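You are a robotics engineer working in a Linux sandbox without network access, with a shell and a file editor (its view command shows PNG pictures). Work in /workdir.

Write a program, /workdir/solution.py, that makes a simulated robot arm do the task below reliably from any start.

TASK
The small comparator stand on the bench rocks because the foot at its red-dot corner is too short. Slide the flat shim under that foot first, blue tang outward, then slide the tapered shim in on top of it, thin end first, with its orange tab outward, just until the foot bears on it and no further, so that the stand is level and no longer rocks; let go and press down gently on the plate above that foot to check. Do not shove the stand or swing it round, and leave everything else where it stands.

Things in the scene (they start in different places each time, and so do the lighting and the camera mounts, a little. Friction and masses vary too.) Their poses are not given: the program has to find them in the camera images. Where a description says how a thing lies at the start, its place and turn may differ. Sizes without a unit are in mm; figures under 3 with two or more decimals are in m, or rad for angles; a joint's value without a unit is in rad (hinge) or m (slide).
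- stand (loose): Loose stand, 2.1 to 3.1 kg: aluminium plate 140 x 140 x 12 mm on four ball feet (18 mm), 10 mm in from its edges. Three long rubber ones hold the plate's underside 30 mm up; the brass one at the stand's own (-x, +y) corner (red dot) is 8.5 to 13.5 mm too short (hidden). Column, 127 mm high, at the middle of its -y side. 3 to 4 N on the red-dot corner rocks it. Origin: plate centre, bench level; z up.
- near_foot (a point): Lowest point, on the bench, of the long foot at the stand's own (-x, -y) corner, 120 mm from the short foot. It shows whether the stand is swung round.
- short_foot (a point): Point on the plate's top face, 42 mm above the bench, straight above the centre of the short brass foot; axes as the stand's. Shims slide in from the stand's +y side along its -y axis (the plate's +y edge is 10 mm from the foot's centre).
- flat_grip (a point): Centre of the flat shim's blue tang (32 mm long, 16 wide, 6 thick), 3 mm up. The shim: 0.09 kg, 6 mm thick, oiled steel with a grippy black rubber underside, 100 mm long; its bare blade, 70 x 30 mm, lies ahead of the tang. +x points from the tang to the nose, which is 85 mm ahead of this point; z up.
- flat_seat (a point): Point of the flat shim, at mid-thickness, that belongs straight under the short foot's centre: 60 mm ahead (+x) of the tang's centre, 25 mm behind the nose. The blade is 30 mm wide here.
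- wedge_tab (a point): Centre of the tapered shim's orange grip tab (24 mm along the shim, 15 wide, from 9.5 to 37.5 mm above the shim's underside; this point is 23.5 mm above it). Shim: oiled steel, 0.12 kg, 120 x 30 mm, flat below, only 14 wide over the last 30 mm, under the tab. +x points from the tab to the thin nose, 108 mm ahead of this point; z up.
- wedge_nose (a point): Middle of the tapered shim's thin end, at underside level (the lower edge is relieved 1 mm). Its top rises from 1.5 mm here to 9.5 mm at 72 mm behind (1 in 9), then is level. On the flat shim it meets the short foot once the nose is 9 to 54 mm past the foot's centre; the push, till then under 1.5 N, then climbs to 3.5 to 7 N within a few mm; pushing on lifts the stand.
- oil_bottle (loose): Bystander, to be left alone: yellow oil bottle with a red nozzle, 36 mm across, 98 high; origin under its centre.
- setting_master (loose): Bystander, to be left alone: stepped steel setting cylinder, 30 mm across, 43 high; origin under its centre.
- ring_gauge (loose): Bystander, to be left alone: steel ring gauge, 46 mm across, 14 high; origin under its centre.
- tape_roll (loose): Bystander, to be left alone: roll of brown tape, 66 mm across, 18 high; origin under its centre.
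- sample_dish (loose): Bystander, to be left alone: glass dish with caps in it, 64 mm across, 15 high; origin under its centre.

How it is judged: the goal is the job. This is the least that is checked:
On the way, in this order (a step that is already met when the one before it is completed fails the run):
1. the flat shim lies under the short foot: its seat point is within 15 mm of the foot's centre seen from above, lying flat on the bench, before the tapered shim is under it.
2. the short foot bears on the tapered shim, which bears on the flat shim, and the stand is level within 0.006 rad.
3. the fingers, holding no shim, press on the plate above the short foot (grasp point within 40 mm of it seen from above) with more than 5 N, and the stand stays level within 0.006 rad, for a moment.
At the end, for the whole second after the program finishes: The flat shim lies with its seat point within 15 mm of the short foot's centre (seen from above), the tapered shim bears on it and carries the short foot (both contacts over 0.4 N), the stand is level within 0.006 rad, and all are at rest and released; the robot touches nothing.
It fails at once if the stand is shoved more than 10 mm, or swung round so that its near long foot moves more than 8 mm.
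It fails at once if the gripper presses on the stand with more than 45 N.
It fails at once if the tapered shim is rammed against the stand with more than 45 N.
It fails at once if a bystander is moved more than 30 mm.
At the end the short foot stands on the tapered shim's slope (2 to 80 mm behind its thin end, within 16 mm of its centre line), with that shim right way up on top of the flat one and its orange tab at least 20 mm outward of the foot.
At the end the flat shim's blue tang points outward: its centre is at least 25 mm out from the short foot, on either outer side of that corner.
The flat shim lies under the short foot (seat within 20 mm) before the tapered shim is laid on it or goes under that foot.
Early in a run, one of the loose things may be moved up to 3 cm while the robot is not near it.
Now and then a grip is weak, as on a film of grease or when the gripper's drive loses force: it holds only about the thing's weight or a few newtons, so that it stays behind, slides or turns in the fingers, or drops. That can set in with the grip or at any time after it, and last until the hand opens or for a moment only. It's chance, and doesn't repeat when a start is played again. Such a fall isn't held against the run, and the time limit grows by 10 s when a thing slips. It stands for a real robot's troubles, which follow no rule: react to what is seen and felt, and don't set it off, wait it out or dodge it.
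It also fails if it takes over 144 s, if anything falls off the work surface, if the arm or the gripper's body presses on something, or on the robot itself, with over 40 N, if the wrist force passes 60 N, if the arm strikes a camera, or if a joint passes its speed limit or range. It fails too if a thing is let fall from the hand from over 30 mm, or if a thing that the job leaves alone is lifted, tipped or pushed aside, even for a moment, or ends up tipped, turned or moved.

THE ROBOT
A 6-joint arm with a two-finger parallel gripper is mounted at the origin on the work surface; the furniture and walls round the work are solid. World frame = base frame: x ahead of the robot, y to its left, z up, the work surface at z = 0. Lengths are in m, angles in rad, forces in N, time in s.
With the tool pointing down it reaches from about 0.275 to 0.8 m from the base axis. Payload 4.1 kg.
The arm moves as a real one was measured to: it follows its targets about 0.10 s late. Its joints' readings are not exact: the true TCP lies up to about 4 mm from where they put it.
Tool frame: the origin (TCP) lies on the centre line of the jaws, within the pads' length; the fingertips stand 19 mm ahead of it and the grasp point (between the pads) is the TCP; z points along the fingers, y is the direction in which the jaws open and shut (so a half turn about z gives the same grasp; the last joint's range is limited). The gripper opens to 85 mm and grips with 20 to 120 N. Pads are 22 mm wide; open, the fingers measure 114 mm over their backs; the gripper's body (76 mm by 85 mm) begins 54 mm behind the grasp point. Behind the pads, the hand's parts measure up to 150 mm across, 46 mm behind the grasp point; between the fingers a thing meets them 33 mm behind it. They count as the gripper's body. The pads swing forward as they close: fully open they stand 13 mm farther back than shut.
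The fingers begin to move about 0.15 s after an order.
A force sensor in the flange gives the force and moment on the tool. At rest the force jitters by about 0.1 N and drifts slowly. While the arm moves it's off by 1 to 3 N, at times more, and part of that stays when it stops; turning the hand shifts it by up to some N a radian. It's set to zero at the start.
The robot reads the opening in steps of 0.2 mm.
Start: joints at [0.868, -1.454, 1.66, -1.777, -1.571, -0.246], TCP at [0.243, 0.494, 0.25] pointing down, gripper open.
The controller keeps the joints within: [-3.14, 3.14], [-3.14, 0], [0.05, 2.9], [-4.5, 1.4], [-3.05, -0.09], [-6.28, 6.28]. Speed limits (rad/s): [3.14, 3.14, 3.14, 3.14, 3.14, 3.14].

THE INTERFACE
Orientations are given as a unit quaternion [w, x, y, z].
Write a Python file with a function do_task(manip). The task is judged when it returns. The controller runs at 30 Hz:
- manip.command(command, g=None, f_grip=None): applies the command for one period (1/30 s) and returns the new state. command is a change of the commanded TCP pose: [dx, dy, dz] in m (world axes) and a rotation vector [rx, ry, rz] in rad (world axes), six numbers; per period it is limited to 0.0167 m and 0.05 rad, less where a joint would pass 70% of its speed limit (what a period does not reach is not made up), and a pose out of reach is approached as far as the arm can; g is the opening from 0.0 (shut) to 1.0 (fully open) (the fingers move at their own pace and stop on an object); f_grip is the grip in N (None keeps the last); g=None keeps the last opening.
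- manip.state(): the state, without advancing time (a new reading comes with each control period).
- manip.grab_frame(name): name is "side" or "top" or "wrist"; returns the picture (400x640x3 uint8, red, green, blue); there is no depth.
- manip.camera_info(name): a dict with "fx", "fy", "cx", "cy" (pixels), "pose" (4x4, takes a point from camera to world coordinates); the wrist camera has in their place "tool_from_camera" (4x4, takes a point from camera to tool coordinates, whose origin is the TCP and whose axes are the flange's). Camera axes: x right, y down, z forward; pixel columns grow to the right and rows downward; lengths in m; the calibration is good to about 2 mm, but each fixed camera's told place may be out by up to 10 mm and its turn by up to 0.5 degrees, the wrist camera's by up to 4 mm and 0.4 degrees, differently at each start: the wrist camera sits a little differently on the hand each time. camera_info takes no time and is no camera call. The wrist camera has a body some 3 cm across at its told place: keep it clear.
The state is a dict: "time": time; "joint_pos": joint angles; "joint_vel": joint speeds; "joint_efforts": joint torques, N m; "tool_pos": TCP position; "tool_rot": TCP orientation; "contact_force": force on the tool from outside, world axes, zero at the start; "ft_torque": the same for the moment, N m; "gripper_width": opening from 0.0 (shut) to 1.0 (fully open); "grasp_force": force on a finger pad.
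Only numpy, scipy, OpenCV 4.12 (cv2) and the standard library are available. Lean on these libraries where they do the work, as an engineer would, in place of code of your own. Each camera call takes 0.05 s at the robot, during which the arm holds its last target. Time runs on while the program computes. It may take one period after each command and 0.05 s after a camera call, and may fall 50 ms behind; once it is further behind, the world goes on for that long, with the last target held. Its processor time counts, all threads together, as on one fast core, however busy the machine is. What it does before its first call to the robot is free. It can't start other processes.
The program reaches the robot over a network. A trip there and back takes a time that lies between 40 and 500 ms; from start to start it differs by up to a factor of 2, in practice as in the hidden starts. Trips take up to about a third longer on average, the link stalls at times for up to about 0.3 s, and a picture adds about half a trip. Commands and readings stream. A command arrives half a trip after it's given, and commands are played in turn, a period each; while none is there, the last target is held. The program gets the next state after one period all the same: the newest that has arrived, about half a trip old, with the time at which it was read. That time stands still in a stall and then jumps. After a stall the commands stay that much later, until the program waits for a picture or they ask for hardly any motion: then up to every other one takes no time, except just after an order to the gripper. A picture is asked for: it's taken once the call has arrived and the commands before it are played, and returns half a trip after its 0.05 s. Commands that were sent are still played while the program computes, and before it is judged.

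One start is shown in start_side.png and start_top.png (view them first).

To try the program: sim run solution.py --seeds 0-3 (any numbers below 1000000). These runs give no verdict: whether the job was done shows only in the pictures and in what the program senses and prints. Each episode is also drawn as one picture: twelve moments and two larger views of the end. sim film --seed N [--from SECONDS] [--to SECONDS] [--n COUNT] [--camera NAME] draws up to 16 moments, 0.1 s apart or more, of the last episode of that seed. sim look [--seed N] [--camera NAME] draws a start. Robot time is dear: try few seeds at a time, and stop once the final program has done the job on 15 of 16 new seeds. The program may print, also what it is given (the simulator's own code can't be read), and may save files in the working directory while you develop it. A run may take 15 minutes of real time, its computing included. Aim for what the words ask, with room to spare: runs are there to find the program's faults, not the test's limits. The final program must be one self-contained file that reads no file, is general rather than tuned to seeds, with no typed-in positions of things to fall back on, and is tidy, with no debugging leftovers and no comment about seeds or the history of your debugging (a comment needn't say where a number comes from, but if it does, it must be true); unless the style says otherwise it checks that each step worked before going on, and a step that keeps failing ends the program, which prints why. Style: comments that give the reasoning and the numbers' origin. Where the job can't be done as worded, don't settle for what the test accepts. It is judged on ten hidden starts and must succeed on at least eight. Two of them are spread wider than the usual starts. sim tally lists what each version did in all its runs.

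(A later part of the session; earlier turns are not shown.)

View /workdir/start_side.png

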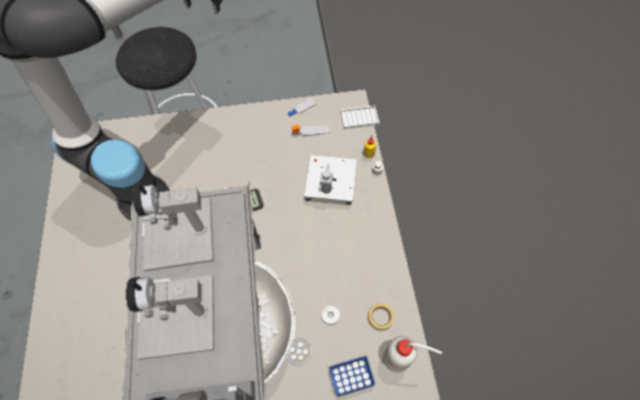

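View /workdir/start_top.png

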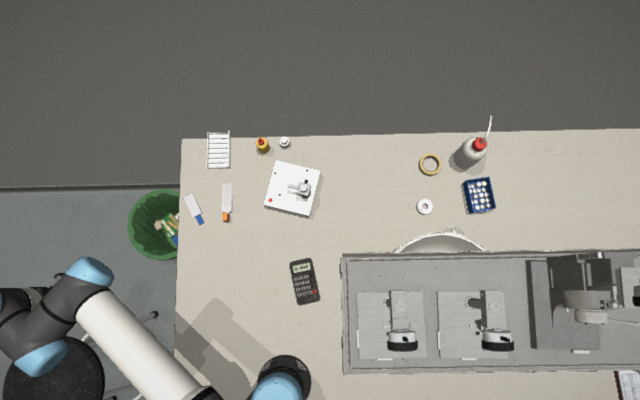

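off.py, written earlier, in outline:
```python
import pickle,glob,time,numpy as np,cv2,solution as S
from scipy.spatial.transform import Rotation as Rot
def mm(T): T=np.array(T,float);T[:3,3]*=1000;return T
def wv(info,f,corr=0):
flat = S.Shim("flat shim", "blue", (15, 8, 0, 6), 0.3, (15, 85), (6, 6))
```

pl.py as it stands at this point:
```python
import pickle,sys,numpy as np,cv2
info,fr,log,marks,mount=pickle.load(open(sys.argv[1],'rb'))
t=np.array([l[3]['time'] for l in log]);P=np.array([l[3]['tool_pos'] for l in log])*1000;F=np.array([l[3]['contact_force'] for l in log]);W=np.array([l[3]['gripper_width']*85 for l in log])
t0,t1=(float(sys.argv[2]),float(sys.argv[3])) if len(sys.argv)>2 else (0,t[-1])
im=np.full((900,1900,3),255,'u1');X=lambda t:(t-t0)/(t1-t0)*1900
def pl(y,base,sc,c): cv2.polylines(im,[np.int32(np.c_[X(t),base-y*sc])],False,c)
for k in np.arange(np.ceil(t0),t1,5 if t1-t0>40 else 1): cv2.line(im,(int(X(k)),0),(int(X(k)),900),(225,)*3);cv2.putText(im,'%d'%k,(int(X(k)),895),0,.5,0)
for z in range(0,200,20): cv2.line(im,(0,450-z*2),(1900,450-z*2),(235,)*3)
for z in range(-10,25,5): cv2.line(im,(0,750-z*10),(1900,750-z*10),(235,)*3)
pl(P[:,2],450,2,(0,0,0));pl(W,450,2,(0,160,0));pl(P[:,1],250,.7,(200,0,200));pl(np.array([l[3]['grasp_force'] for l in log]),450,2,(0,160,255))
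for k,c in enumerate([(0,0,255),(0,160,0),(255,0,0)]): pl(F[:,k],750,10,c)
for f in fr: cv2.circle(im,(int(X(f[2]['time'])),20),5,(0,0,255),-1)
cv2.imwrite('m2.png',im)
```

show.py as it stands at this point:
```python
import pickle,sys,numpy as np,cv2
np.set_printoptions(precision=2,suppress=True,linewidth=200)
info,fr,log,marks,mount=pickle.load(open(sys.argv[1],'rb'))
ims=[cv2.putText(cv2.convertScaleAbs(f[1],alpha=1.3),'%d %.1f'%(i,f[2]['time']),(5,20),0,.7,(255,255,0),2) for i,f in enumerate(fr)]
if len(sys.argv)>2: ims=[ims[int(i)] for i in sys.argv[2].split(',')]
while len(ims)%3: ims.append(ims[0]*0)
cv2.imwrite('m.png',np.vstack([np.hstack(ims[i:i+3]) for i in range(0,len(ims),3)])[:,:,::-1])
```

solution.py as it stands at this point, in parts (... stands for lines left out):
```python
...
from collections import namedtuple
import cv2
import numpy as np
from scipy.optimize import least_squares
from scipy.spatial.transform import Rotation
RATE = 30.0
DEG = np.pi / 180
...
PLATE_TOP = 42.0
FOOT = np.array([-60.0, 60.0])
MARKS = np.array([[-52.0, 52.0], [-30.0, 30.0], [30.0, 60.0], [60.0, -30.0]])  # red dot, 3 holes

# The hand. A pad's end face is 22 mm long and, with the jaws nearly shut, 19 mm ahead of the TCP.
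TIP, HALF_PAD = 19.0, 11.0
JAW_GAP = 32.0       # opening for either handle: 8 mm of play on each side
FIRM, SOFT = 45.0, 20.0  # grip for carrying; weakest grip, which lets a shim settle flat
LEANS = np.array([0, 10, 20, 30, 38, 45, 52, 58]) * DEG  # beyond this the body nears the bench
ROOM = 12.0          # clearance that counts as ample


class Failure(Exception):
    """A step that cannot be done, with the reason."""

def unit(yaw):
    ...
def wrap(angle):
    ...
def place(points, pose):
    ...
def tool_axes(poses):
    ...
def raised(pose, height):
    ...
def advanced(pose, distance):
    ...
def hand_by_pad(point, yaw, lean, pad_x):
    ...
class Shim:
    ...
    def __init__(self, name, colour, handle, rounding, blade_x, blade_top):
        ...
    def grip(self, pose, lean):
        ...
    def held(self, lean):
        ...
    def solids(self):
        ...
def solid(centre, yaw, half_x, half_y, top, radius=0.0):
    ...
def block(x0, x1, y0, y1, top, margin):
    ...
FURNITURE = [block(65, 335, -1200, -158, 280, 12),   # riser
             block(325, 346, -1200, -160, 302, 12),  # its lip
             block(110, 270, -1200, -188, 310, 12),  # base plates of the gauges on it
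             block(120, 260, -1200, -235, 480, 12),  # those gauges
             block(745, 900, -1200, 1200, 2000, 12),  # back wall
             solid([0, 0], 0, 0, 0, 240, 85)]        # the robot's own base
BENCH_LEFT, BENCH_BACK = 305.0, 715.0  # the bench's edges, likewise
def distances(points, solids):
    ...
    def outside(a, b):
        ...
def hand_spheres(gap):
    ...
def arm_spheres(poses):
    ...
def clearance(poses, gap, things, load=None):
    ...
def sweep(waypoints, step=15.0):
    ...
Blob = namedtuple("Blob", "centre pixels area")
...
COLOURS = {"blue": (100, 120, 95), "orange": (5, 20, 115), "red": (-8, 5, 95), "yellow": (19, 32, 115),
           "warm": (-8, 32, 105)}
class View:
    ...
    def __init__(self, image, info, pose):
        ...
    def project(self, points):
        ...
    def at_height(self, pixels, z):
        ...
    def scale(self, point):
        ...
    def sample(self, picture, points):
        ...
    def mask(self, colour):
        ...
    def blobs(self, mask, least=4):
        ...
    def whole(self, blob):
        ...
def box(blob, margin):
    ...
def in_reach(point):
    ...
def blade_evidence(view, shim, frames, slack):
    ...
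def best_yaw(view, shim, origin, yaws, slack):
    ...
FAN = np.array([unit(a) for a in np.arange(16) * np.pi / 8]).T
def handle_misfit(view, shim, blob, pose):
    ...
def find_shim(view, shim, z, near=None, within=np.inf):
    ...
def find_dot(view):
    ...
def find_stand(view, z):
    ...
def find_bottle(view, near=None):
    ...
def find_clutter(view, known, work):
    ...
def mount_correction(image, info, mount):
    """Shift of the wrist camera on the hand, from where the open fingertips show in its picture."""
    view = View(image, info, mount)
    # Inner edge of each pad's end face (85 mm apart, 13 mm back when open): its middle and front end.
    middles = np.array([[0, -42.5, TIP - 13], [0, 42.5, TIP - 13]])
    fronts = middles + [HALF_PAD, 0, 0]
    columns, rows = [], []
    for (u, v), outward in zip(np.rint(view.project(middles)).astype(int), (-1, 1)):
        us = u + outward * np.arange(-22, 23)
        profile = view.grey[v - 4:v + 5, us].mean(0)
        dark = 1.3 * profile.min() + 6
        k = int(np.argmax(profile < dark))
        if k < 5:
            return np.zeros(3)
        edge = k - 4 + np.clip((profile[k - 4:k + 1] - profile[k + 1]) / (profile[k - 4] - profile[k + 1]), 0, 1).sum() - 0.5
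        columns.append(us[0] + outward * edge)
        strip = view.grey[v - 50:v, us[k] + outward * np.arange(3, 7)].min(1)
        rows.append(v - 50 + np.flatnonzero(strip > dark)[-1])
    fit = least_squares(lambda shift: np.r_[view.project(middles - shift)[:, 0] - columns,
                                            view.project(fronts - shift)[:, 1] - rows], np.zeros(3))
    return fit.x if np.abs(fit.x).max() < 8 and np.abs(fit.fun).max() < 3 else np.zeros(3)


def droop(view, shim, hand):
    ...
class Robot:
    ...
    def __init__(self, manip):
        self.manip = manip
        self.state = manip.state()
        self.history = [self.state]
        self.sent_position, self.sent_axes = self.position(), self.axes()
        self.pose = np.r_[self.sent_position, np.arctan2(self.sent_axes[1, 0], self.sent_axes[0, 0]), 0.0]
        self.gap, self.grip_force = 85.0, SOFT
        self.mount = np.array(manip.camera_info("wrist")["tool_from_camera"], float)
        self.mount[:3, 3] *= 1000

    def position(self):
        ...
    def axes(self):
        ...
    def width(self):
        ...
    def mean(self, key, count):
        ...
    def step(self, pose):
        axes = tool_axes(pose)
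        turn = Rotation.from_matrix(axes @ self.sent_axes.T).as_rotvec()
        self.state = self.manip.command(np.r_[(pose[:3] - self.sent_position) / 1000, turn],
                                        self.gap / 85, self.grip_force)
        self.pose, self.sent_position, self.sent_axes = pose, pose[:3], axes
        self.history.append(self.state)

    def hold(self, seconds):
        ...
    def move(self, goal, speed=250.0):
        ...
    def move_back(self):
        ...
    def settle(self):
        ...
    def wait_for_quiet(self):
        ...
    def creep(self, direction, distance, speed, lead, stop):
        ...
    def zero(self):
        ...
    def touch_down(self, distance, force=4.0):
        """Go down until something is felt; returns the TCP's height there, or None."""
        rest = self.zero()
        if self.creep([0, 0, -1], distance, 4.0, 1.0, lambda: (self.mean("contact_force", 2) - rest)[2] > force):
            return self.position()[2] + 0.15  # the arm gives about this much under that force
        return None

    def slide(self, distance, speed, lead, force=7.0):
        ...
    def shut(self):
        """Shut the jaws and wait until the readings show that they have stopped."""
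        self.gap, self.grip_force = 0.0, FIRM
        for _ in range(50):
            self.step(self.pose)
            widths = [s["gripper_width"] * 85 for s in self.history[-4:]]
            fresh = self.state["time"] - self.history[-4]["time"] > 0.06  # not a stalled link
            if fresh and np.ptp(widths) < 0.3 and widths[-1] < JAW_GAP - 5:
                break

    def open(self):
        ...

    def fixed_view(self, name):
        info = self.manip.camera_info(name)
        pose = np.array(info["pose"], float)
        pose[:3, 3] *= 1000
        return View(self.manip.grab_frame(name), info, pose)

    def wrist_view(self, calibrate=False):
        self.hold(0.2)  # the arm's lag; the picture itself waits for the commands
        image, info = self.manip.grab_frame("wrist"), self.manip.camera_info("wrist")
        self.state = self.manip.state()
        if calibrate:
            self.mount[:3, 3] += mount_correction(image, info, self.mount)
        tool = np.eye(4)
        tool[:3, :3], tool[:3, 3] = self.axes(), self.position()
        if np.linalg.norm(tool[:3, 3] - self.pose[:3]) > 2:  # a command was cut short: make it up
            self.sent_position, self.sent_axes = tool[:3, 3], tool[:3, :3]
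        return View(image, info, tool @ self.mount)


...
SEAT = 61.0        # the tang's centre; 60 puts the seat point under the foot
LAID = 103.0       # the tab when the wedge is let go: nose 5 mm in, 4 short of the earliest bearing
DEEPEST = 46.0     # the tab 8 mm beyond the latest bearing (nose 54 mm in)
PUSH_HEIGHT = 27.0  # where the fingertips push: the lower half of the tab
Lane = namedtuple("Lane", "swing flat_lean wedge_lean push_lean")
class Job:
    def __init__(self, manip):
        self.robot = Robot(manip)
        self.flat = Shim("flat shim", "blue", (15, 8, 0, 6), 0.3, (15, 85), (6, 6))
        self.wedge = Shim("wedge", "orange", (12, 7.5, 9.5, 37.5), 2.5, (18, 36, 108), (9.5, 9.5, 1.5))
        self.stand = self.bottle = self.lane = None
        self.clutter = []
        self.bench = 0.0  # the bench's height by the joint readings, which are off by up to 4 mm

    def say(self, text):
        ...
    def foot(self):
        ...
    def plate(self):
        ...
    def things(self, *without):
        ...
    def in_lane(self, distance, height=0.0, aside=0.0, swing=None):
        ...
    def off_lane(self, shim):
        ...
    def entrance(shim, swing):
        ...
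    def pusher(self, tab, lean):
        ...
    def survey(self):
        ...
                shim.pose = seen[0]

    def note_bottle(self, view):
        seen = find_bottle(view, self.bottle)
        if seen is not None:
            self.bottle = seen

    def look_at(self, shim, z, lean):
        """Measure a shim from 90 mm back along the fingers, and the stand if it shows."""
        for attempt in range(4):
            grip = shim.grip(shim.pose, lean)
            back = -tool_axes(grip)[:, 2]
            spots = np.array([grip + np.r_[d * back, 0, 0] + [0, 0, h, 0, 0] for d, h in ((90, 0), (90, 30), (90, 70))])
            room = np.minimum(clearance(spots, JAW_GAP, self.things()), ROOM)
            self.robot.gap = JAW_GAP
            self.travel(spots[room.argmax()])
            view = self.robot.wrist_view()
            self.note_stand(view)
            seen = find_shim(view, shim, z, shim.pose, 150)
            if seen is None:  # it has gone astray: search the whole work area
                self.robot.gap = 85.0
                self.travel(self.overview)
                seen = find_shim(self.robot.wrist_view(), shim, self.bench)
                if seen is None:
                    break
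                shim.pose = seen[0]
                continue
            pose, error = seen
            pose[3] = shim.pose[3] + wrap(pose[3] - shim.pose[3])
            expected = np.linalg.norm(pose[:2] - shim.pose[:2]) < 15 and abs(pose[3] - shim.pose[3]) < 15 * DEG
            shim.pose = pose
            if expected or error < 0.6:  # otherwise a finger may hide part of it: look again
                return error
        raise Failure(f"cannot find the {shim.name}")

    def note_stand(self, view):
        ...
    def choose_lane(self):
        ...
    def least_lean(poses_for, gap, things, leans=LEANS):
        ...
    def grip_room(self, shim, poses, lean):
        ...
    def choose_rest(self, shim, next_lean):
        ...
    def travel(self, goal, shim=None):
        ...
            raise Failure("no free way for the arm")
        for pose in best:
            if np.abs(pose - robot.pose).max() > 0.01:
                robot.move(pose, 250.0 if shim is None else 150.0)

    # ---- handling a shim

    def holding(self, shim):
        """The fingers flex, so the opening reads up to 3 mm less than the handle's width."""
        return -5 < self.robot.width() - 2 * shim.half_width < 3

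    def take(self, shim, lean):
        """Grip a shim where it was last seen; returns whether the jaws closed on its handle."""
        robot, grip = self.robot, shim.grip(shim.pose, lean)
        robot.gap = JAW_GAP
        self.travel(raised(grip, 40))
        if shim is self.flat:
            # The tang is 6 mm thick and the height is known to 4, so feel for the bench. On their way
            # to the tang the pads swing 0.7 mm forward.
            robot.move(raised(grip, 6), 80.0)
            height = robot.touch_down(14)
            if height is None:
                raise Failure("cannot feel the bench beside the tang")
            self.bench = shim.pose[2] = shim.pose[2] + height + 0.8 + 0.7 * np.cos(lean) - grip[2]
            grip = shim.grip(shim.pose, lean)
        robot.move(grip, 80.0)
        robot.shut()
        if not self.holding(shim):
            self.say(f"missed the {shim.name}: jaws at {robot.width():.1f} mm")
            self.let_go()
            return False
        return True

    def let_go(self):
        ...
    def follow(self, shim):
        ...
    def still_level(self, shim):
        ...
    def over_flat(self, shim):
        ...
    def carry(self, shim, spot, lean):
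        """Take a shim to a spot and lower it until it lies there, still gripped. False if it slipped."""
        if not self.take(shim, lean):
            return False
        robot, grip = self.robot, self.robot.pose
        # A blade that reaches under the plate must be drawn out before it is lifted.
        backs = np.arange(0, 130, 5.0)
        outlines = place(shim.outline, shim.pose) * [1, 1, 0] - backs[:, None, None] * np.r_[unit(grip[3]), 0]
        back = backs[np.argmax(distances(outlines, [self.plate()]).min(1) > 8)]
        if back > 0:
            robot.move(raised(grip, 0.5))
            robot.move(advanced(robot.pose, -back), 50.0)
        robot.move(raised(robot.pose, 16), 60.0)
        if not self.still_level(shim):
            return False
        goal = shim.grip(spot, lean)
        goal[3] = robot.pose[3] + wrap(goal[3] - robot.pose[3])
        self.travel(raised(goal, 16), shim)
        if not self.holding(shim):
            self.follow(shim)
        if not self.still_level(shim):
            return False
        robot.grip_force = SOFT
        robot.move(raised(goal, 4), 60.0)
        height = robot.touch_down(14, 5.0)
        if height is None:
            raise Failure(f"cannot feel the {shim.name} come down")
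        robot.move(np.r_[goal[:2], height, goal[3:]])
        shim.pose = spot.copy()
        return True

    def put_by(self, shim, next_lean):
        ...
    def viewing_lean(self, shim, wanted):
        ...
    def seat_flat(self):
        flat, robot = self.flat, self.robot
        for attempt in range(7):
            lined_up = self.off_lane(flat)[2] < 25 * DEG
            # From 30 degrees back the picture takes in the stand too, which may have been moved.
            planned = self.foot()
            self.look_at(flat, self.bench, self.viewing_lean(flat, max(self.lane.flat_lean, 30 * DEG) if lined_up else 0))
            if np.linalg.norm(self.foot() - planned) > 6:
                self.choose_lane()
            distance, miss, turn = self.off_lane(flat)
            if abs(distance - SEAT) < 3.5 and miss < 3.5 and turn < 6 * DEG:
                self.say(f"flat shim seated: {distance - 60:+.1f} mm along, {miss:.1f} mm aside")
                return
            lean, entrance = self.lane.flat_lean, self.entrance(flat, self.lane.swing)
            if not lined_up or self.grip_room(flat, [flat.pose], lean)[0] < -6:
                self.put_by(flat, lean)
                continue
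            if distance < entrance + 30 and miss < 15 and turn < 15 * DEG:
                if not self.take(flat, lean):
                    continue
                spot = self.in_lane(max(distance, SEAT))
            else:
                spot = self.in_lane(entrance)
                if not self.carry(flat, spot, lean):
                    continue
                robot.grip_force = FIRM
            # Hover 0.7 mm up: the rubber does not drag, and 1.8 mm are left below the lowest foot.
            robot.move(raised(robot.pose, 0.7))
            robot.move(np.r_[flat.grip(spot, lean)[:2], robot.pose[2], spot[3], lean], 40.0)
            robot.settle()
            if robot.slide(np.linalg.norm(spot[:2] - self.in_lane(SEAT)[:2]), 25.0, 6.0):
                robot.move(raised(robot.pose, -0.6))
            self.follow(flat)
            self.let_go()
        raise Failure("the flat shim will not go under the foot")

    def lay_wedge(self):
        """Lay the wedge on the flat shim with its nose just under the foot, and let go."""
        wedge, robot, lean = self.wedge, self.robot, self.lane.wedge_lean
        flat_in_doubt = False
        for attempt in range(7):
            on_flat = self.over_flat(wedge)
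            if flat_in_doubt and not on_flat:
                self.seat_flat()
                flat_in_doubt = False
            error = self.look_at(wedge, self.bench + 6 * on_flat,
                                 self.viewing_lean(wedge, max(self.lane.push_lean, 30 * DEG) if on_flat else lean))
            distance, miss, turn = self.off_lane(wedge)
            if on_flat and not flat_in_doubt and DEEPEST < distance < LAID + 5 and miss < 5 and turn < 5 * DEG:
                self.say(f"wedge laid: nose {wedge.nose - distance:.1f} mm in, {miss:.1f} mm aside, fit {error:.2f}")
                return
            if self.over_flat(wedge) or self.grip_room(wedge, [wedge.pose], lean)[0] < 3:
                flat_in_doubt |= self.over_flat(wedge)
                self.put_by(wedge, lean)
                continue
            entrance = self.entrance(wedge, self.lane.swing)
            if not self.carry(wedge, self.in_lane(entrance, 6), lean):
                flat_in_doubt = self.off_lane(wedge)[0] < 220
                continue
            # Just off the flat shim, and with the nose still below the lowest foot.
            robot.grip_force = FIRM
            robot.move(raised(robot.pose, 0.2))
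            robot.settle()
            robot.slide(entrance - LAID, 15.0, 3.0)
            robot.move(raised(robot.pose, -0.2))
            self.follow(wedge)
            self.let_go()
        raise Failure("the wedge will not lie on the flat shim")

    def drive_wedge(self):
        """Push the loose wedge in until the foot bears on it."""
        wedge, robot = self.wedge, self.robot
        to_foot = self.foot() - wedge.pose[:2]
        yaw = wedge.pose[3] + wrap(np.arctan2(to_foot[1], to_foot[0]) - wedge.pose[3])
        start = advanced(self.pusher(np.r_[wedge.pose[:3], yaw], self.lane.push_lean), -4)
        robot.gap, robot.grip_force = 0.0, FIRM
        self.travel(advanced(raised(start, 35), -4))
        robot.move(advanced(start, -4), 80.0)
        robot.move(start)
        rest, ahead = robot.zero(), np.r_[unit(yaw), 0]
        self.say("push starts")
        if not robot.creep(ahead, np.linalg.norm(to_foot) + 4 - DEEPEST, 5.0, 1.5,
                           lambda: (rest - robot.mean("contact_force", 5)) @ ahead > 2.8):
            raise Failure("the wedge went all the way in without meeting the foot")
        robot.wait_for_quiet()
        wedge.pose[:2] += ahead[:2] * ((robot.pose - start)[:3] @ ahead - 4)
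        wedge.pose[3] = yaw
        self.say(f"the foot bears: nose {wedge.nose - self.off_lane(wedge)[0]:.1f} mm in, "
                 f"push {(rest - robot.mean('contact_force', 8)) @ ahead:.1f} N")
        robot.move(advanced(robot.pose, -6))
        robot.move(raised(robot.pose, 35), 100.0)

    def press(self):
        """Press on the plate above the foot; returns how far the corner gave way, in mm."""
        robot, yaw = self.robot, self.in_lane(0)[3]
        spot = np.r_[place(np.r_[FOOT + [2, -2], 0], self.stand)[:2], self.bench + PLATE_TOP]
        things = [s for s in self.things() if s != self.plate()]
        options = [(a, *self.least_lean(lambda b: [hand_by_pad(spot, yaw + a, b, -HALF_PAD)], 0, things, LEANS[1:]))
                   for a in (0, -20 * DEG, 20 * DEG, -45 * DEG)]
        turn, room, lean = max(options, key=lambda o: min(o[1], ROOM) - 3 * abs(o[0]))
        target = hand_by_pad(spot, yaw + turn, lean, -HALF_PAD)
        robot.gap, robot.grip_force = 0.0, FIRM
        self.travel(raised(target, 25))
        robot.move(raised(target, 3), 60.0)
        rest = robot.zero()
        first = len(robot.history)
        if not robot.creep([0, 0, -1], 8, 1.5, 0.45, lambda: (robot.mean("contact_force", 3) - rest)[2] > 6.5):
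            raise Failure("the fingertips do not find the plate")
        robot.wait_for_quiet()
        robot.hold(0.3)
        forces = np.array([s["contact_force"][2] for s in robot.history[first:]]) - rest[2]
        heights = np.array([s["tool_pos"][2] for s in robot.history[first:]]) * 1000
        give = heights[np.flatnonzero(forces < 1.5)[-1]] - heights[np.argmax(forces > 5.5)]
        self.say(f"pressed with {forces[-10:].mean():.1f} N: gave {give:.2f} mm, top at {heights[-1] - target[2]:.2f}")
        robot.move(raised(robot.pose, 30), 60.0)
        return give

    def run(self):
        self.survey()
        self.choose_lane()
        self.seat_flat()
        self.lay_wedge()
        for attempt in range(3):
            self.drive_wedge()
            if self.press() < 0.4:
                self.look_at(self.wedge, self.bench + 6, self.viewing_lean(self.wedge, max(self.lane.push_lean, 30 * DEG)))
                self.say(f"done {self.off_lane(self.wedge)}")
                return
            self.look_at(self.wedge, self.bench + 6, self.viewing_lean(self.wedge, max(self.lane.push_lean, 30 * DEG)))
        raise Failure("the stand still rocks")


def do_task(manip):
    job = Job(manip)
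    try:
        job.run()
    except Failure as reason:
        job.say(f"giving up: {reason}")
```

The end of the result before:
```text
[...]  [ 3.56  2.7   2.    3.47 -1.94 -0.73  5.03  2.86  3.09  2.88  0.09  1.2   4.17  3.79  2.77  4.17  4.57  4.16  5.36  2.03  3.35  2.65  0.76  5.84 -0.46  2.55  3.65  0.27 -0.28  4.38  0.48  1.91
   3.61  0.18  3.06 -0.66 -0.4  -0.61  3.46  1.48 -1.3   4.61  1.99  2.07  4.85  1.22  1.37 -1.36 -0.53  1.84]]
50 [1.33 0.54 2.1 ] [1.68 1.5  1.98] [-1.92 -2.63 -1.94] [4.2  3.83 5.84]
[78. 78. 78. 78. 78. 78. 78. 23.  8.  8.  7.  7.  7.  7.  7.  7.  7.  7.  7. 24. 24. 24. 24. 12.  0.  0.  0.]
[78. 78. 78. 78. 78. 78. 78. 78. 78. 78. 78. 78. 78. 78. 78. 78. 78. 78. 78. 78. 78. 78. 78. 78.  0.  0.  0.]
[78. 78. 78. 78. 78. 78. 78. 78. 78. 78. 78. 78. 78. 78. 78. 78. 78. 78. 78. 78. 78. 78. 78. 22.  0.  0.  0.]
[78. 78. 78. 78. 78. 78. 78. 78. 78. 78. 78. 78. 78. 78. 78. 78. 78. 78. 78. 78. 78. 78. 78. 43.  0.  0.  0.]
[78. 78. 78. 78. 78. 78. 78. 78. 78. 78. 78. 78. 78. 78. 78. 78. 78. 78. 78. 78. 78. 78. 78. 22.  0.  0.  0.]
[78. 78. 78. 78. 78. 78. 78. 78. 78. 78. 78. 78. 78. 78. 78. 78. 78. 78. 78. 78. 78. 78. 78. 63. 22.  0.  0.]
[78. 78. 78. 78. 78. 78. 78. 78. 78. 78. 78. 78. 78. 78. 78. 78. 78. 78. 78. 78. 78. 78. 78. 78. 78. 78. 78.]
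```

```bash
cd /workdir; python3 - <<'E'
s=open('solution.py').read()
def rep(a,b,n=1):
    global s
    assert s.count(a)>=1,a
    s=s.replace(a,b)
rep('''FIRM, SOFT = 45.0, 20.0  # grip for carrying; weakest grip, which lets a shim settle flat
''','''GRIP = 40.0          # holds a shim level by its handle; much more splays the pads onto the bench
''')
rep("self.gap, self.grip_force = 85.0, SOFT","self.gap = 85.0")
rep("self.gap / 85, self.grip_force)","self.gap / 85, GRIP)")
rep("self.gap, self.grip_force = 0.0, FIRM","self.gap = 0.0")
rep("robot.gap, robot.grip_force = 0.0, FIRM","robot.gap = 0.0")
import re
s=re.sub(r" *(self\.)?robot\.grip_force = (SOFT|FIRM)\n","",s)
rep('''    return fit.x if np.abs(fit.x).max() < 8 and np.abs(fit.fun).max() < 3 else np.zeros(3)
''','''    shift = fit.x - [1.3, 0, 2.1]  # this estimate's mean over many mounts: the pads' edges are rounded
    return shift if np.abs(shift).max() < 6 and np.abs(fit.fun).max() < 3 else np.zeros(3)
''')
# looking
a=s.index('    def look_at(');b=s.index("            self.robot.gap = JAW_GAP\n            self.travel(spots[room.argmax()])")
s=s[:a]+'''    def viewpoint(self, shim, lean, with_stand):
        """A roomy hand pose back along the fingers from a shim, with the stand's marks in view if asked."""
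        grip = shim.grip(shim.pose, lean)
        back = -tool_axes(grip)[:, 2]
        spots = np.array([grip + np.r_[d * back, 0, 0] + [0, 0, h, 0, 0] for d in (90, 115, 140, 170) for h in (0, 30)])
        scores = np.minimum(clearance(spots, JAW_GAP, self.things()), ROOM)
        if with_stand:
            marks = place(np.c_[MARKS[:3], np.full(3, PLATE_TOP)], self.stand)
            scores += 6 * np.array([self.robot.would_see(spot, marks) for spot in spots])
        return spots[scores.argmax()]

    def look_at(self, shim, z, lean, with_stand=False):
        """Measure a shim whose underside is at height z, and the stand if it shows."""
        for attempt in range(4):
'''+s[b:]
rep("self.travel(spots[room.argmax()])","self.travel(self.viewpoint(shim, lean, with_stand))")
rep('''    def wrist_view(self''','''    def would_see(self, pose, points):
        """Whether points would lie in the wrist picture, above the fingers, with the hand at pose."""
        info = self.manip.camera_info("wrist")
        local = ((points - pose[:3]) @ tool_axes(pose) - self.mount[:3, 3]) @ self.mount[:3, :3]
        u, v = (local[:, :2] / local[:, 2:] * [info["fx"], info["fy"]] + [info["cx"], info["cy"]]).T
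        return bool(np.all((15 < u) & (u < 625) & (15 < v) & (v < 240)))

    def wrist_view(self''')
rep("if lined_up else 0))\n","if lined_up else 0),\n                         lined_up)\n")
rep("if on_flat else lean))\n","if on_flat else lean), on_flat)\n")
rep("distance, 4.0, 1.0, lambda","distance, 4.0, 1.2, lambda")
rep('''            robot.move(raised(grip, 6), 80.0)
''','''            robot.move(raised(grip, self.height_doubt(shim.pose) - 1.5), 80.0)
''')
rep('''            grip = shim.grip(shim.pose, lean)
        robot.move(grip, 80.0)''','''            self.felt_at = shim.pose[:2].copy()
            grip = shim.grip(shim.pose, lean)
        robot.move(grip, 80.0)''')
rep('''    def holding(self, shim):''','''    def height_doubt(self, spot):
        """How much higher than thought the bench may be at a spot."""
        return 5.0 if self.felt_at is None else min(1.5 + np.linalg.norm(spot[:2] - self.felt_at) / 100, 5.0)

    def holding(self, shim):''')
rep("        self.bench = 0.0  #","        self.felt_at = None  # where the bench was last felt\n        self.bench = 0.0  #")
rep("robot.move(raised(goal, 4), 60.0)","robot.move(raised(goal, self.height_doubt(spot)), 60.0)")
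rep("25.0, 6.0)","25.0, 7.0)");rep("15.0, 3.0)","25.0, 7.0)")
rep("abs(distance - SEAT) < 3.5 and miss < 3.5","-3 < distance - SEAT < 5 and miss < 4")
open('solution.py','w').write(s)
E
./mkdev.sh; python3 - <<'E'
s=open('/workdir/dev.py').read()
s+='''
def run(self):
    self.survey(); self.choose_lane(); self.seat_flat(); self.lay_wedge()
    w,robot=self.wedge,self.robot
    start=advanced(self.pusher(w.pose,self.lane.push_lean),-4); ahead=np.r_[unit(start[3]),0]
    w.pose[:2]+=ahead[:2]*25
    vp=self.viewpoint(w,52*DEG,True)
    robot.gap=0.0; self.travel(vp); robot.hold(.5); robot.wrist_view(); robot.wrist_view()
    cur=start
    def tq(n): return robot.mean('ft_torque',n)@tool_axes(start)[:,1]/(0.27*np.cos(start[4]))
    for k in range(7):
        robot.move(raised(advanced(cur,-4),35)); robot.move(advanced(cur,-4)); robot.zero(); t0=tq(6)
        if k==0: robot.creep(ahead,64,8,2,lambda: abs(tq(3)-t0)>0.7)
        else: robot.creep(ahead,8,8,3,lambda: False)
        robot.settle(); robot.hold(.2)
        cur=robot.pose; self.say('depth %.1f push %.2f'%((cur-start)[:3]@ahead,tq(6)-t0))
        robot.move(advanced(cur,-4)); robot.move(raised(robot.pose,35)); robot.move(vp); robot.hold(.3); robot.wrist_view()
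Job.run=run
'''
open('/workdir/exp.py','w').write(s)
E
sim run exp.py --seeds 2
```

```text
seed 2: ran (131.19 s, 0.24 s of it while the program computed)
  peaks (forces smoothed over 0.04 s; joint_speed as a share of its limit): {'wrist_N': 36.89, 'joint_speed': 0.43}
  printed:
       4.0 s  lane swung 0 deg, leans 0, 0 and 20 deg, room 27 mm
      15.9 s  flat shim put down by the lane
      28.0 s  flat shim seated: +1.1 mm along, 1.8 mm aside
      43.8 s  wedge laid: nose 5.5 mm in, 0.2 mm aside, fit 0.24
      56.7 s  depth 28.9 push -1.37
      68.5 s  depth 32.9 push -2.89
      80.3 s  depth 36.9 push -4.47
      92.1 s  depth 40.9 push -6.02
     103.9 s  depth 44.9 push -6.27
     115.7 s  depth 48.9 push -6.28
     127.5 s  depth 52.9 push -6.06
    d/r_2276.pkl mount [ 2.7 -0.3 -0.1] bench 2.2 stand [ 5.8679e+02 -1.1844e+02  1.5800e+00 -1.5000e-01]
seed 2 drawn, picture: /workdir/pics/film_6_2.png
1 run
```

```bash
cd /workdir; cat > o4.py <<'E'
from off import *
info,fr,log,marks,mount=pickle.load(open('d/r_2276.pkl','rb'))
def view(f):
    s=f[2];T=np.eye(4);T[:3,:3]=Rot.from_quat(s['tool_rot'],scalar_first=True).as_matrix();T[:3,3]=f[3]['pose'][:3];T[:3,:3]=S.tool_axes(f[3]['pose'])
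    return S.View(f[1],info['wrist'],T@mount)
F=fr[-9:];st=S.find_stand(view(F[0]),2);M=S.place(np.c_[S.MARKS,np.full(4,42)],st);v0=view(F[0]);uv=v0.project(M)
J=v0.project(M+[0,0,1])-uv;print(J)
for f in F:
    v=view(f);o=[]
    for k in range(4):
        c=tuple(uv[k]);a=cv2.getRectSubPix(v0.grey,(31,25),c);b=cv2.getRectSubPix(v.grey,(31,25),c)
        W=cv2.findTransformECC(a,b,np.eye(2,3,dtype='f4'),cv2.MOTION_TRANSLATION,(3,50,1e-6),None,3)[1]
        o.append(W[:,2]@J[k]/(J[k]@J[k]))
    print(np.array(o),S.find_shim(v,wedge,8)[0])
E
python3 o4.py; python3 pl.py d/r_2276.pkl 0 58; python3 show.py d/r_2276.pkl 1,2,5,6,7,8,10,11,19
```

View /workdir/m2.png

View /workdir/m.png

```text
[[ 0.01 -1.04]
 [-0.07 -1.05]
 [-0.33 -1.04]
 [-0.31 -1.04]]
[ 0.  0. -0.  0.] [550.93  42.7    8.     0.56]
[-0.03 -0.    0.01 -0.  ] [550.96  42.72   8.     0.57]
[0.11 0.1  0.2  0.01] [548.07  28.22   8.     1.46]
[0.37 0.37 0.33 0.01] [547.39  24.68   8.     1.38]
[0.77 0.68 0.71 0.1 ] [546.86  20.94   8.     1.41]
[1.01 1.01 0.99 0.12] [546.3   17.3    8.     1.37]
[2.07 1.87 1.09 0.11] [545.58  13.33   8.     1.32]
[3.91 3.05 1.04 0.04] [544.74   9.29   8.     1.33]
Traceback (most recent call last):
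  File "/workdir/o4.py", line 12, in <module>
    W=cv2.findTransformECC(a,b,np.eye(2,3,dtype='f4'),cv2.MOTION_TRANSLATION,(3,50,1e-6),None,3)[1]
      ~~~~~~~~~~~~~~~~~~~~^^^^^^^^^^^^^^^^^^^^^^^^^^^^^^^^^^^^^^^^^^^^^^^^^^^^^^^^^^^^^^^^^^^^^^
cv2.error: OpenCV(4.12.0) /io/opencv/modules/video/src/ecc.cpp:589: error: (-7:Iterations do not converge) The algorithm stopped before its convergence. The correlation is going to be minimized. Images may be uncorrelated or non-overlapped in function 'findTransformECC'
```

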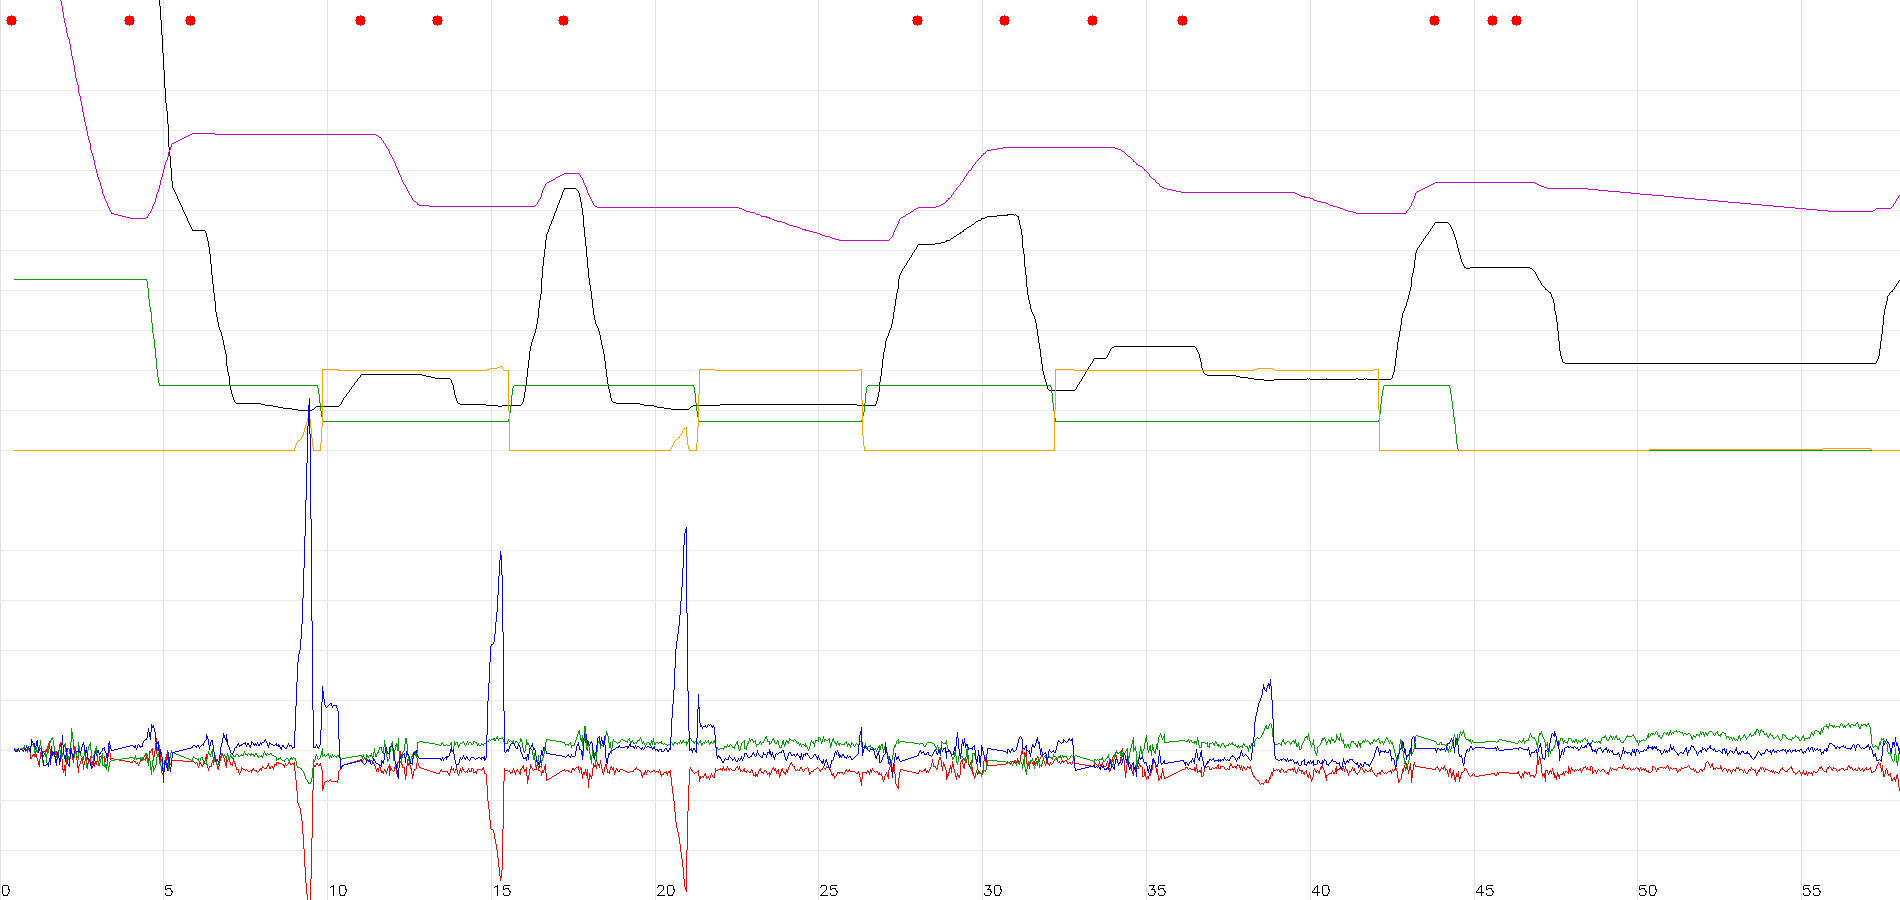

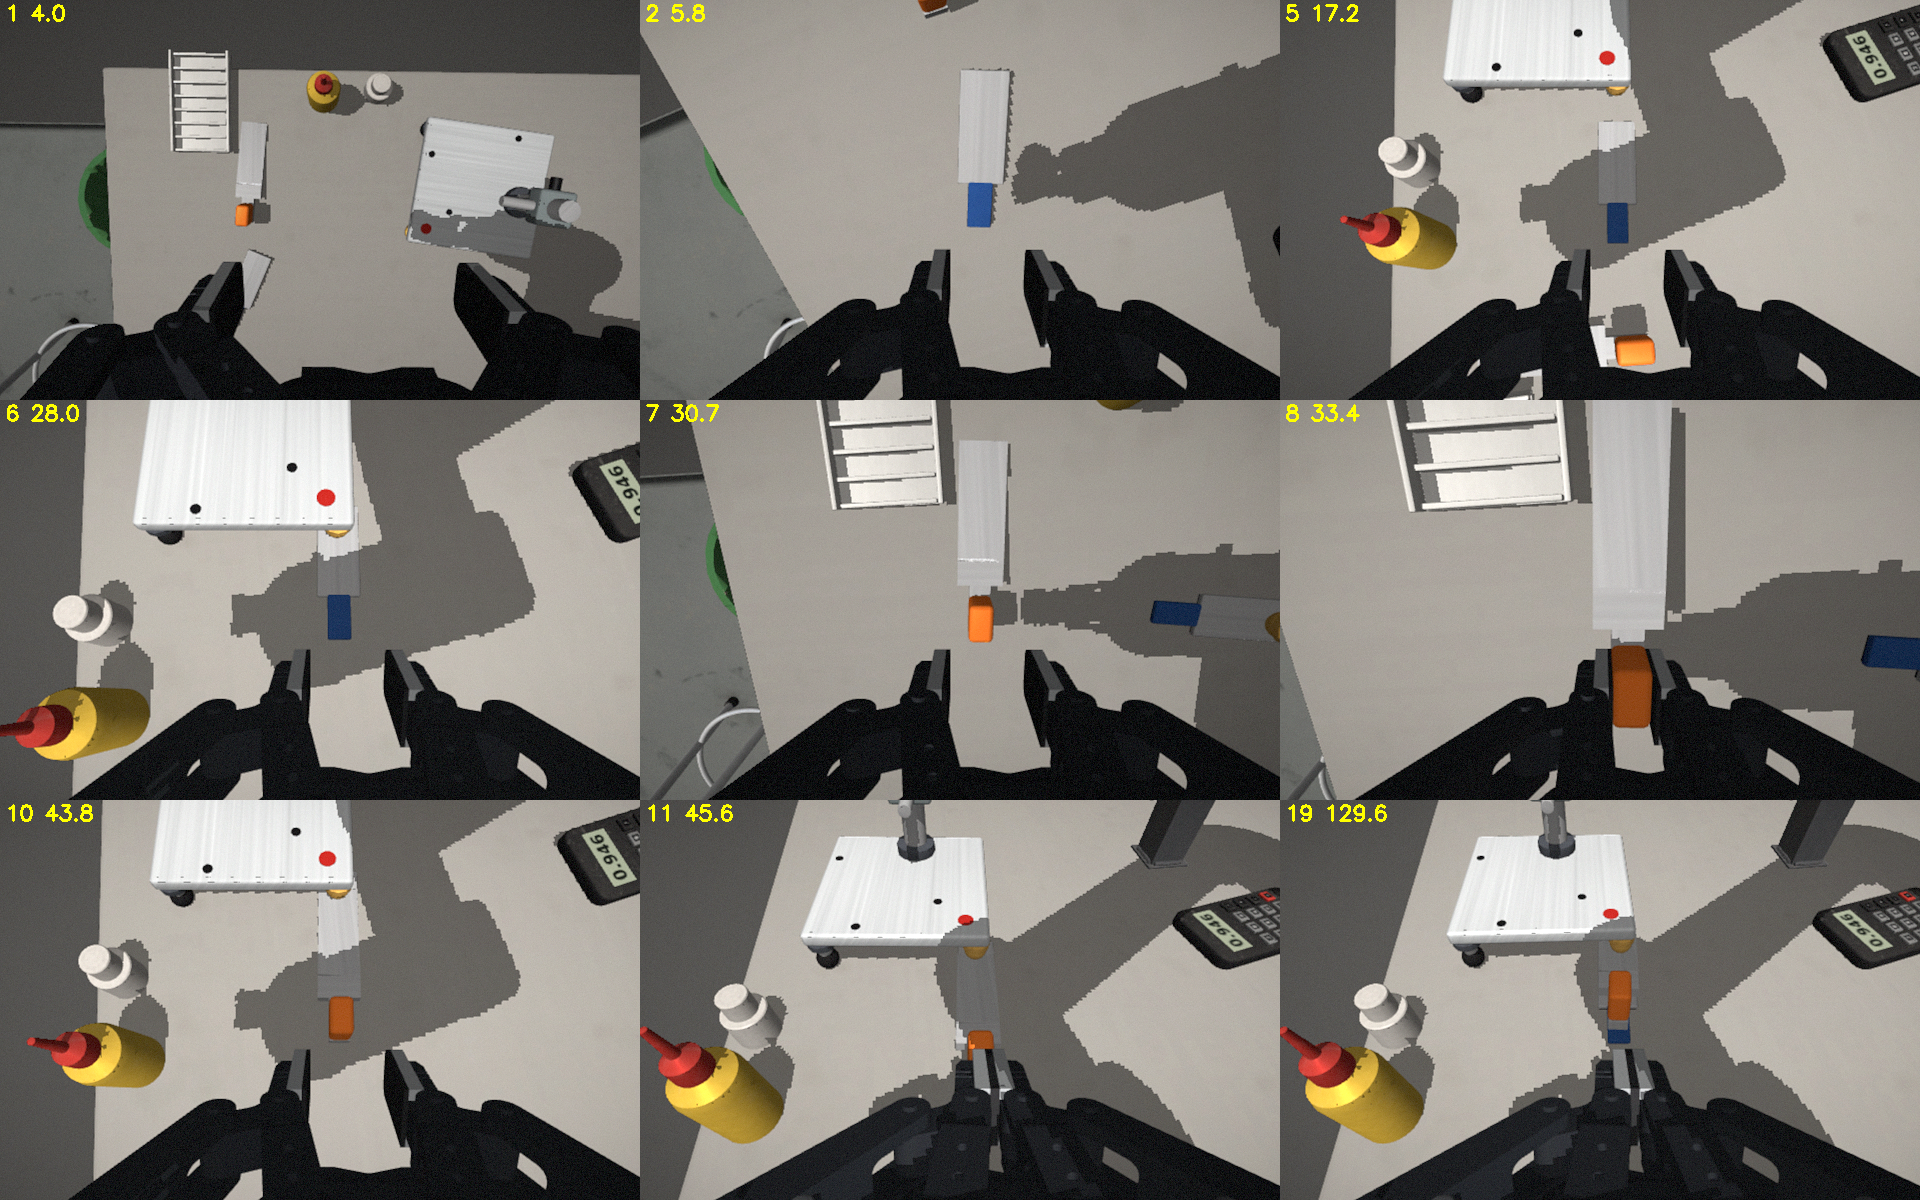

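```bash
cd /workdir; ./mkdev.sh; cp dev.py exp.py; cat >> exp.py <<'E'
def run(self):
    self.survey()
    print(self.flat.pose.round(2),self.wedge.pose.round(2),self.bottle)
Job.run=run
E
for s in 52 25 32 44 54 23 20 42 14 56; do sim run exp.py --seeds $s | grep -v -e peaks -e printed -e drawn -e '1 run'; done
```

```text
seed 52: ran (5.43 s)
    [ 4.8099e+02  1.1758e+02  0.0000e+00 -3.8000e-01] [3.7909e+02 2.4425e+02 0.0000e+00 2.4000e-01] [682.26599173  97.78984667]
    d/r_3935.pkl mount [ 2.6  0.7 -3. ] bench 0.0 stand [ 5.9627e+02 -2.3198e+02  0.0000e+00 -4.7000e-01]
seed 25: ran (5.43 s, 0.05 s of it while the program computed)
    [3.9656e+02 2.0880e+02 0.0000e+00 6.0000e-02] [534.74 160.95   0.    -0.55] [687.16403744  79.5096034 ]
    d/r_4420.pkl mount [1.8 2.8 0.6] bench 0.0 stand [ 4.9865e+02 -2.2927e+02  0.0000e+00 -3.7000e-01]
seed 32: ran (5.42 s, 0.05 s of it while the program computed)
    [5.0077e+02 1.6908e+02 0.0000e+00 1.3000e-01] [5.5389e+02 2.8029e+02 0.0000e+00 6.0000e-02] [685.26821482  62.54694361]
    d/r_5970.pkl mount [-0.1  0.7  1.6] bench 0.0 stand [ 6.1087e+02 -5.0520e+01  0.0000e+00 -2.4000e-01]
seed 44: ran (7.76 s)
       6.3 s  giving up: the wrist camera does not show the stand's marks
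    d/r_6140.pkl mount [0.4 2.8 2.8] bench 0.0 stand None
seed 54: ran (5.8 s, 0.11 s of it while the program computed)
    [ 5.8816e+02  1.3746e+02  0.0000e+00 -4.8000e-01] [ 4.5064e+02  6.5060e+01  0.0000e+00 -1.0000e-01] [678.37116434 -70.97499546]
    d/r_7024.pkl mount [ 0.5  2.4 -3.1] bench 0.0 stand [ 5.536e+02 -9.033e+01  0.000e+00  2.500e-01]
seed 23: ran (5.53 s, 0.05 s of it while the program computed)
    [6.0879e+02 2.6622e+02 0.0000e+00 2.9000e-01] [ 5.5225e+02  4.4020e+01  0.0000e+00 -1.2000e-01] [689.56442932 103.41202528]
    d/r_8496.pkl mount [ 0.8 -0.1  3.7] bench 0.0 stand [ 5.8866e+02 -2.2783e+02  0.0000e+00 -5.4000e-01]
seed 20: ran (5.41 s, 0.05 s of it while the program computed)
    [ 4.0755e+02  2.2084e+02  0.0000e+00 -2.0000e-02] [ 5.0995e+02  6.5310e+01  0.0000e+00 -1.3000e-01] [670.55031166  81.58762632]
    d/r_9315.pkl mount [-0.2  0.1  1.3] bench 0.0 stand [ 5.9359e+02 -1.3860e+02  0.0000e+00  2.1000e-01]
seed 42: ran (5.87 s)
    [4.0353e+02 2.1077e+02 0.0000e+00 2.1000e-01] [ 3.9337e+02  2.9691e+02  0.0000e+00 -9.0000e-02] [669.60454854  63.22689503]
    d/r_10212.pkl mount [ 0.4  1.9 -0. ] bench 0.0 stand [ 5.6785e+02 -2.6587e+02  0.0000e+00 -3.0000e-01]
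seed 14: ran (5.89 s, 0.11 s of it while the program computed)
    [4.3455e+02 1.7064e+02 0.0000e+00 9.0000e-02] [5.3445e+02 9.6030e+01 0.0000e+00 5.0000e-02] [685.89893069  81.47254771]
    d/r_11342.pkl mount [ 1.5 -0.6  0.7] bench 0.0 stand [ 5.3370e+02 -2.9852e+02  0.0000e+00  1.8000e-01]
seed 56: ran (5.69 s)
    [ 5.9351e+02  1.1883e+02  0.0000e+00 -1.4000e-01] [3.9120e+02 2.0478e+02 0.0000e+00 3.7000e-01] [666.6957727   58.70242307]
    d/r_12255.pkl mount [-2.1 -1.  -2.5] bench 0.0 stand [ 6.2377e+02 -2.2437e+02  0.0000e+00  9.0000e-02]
```

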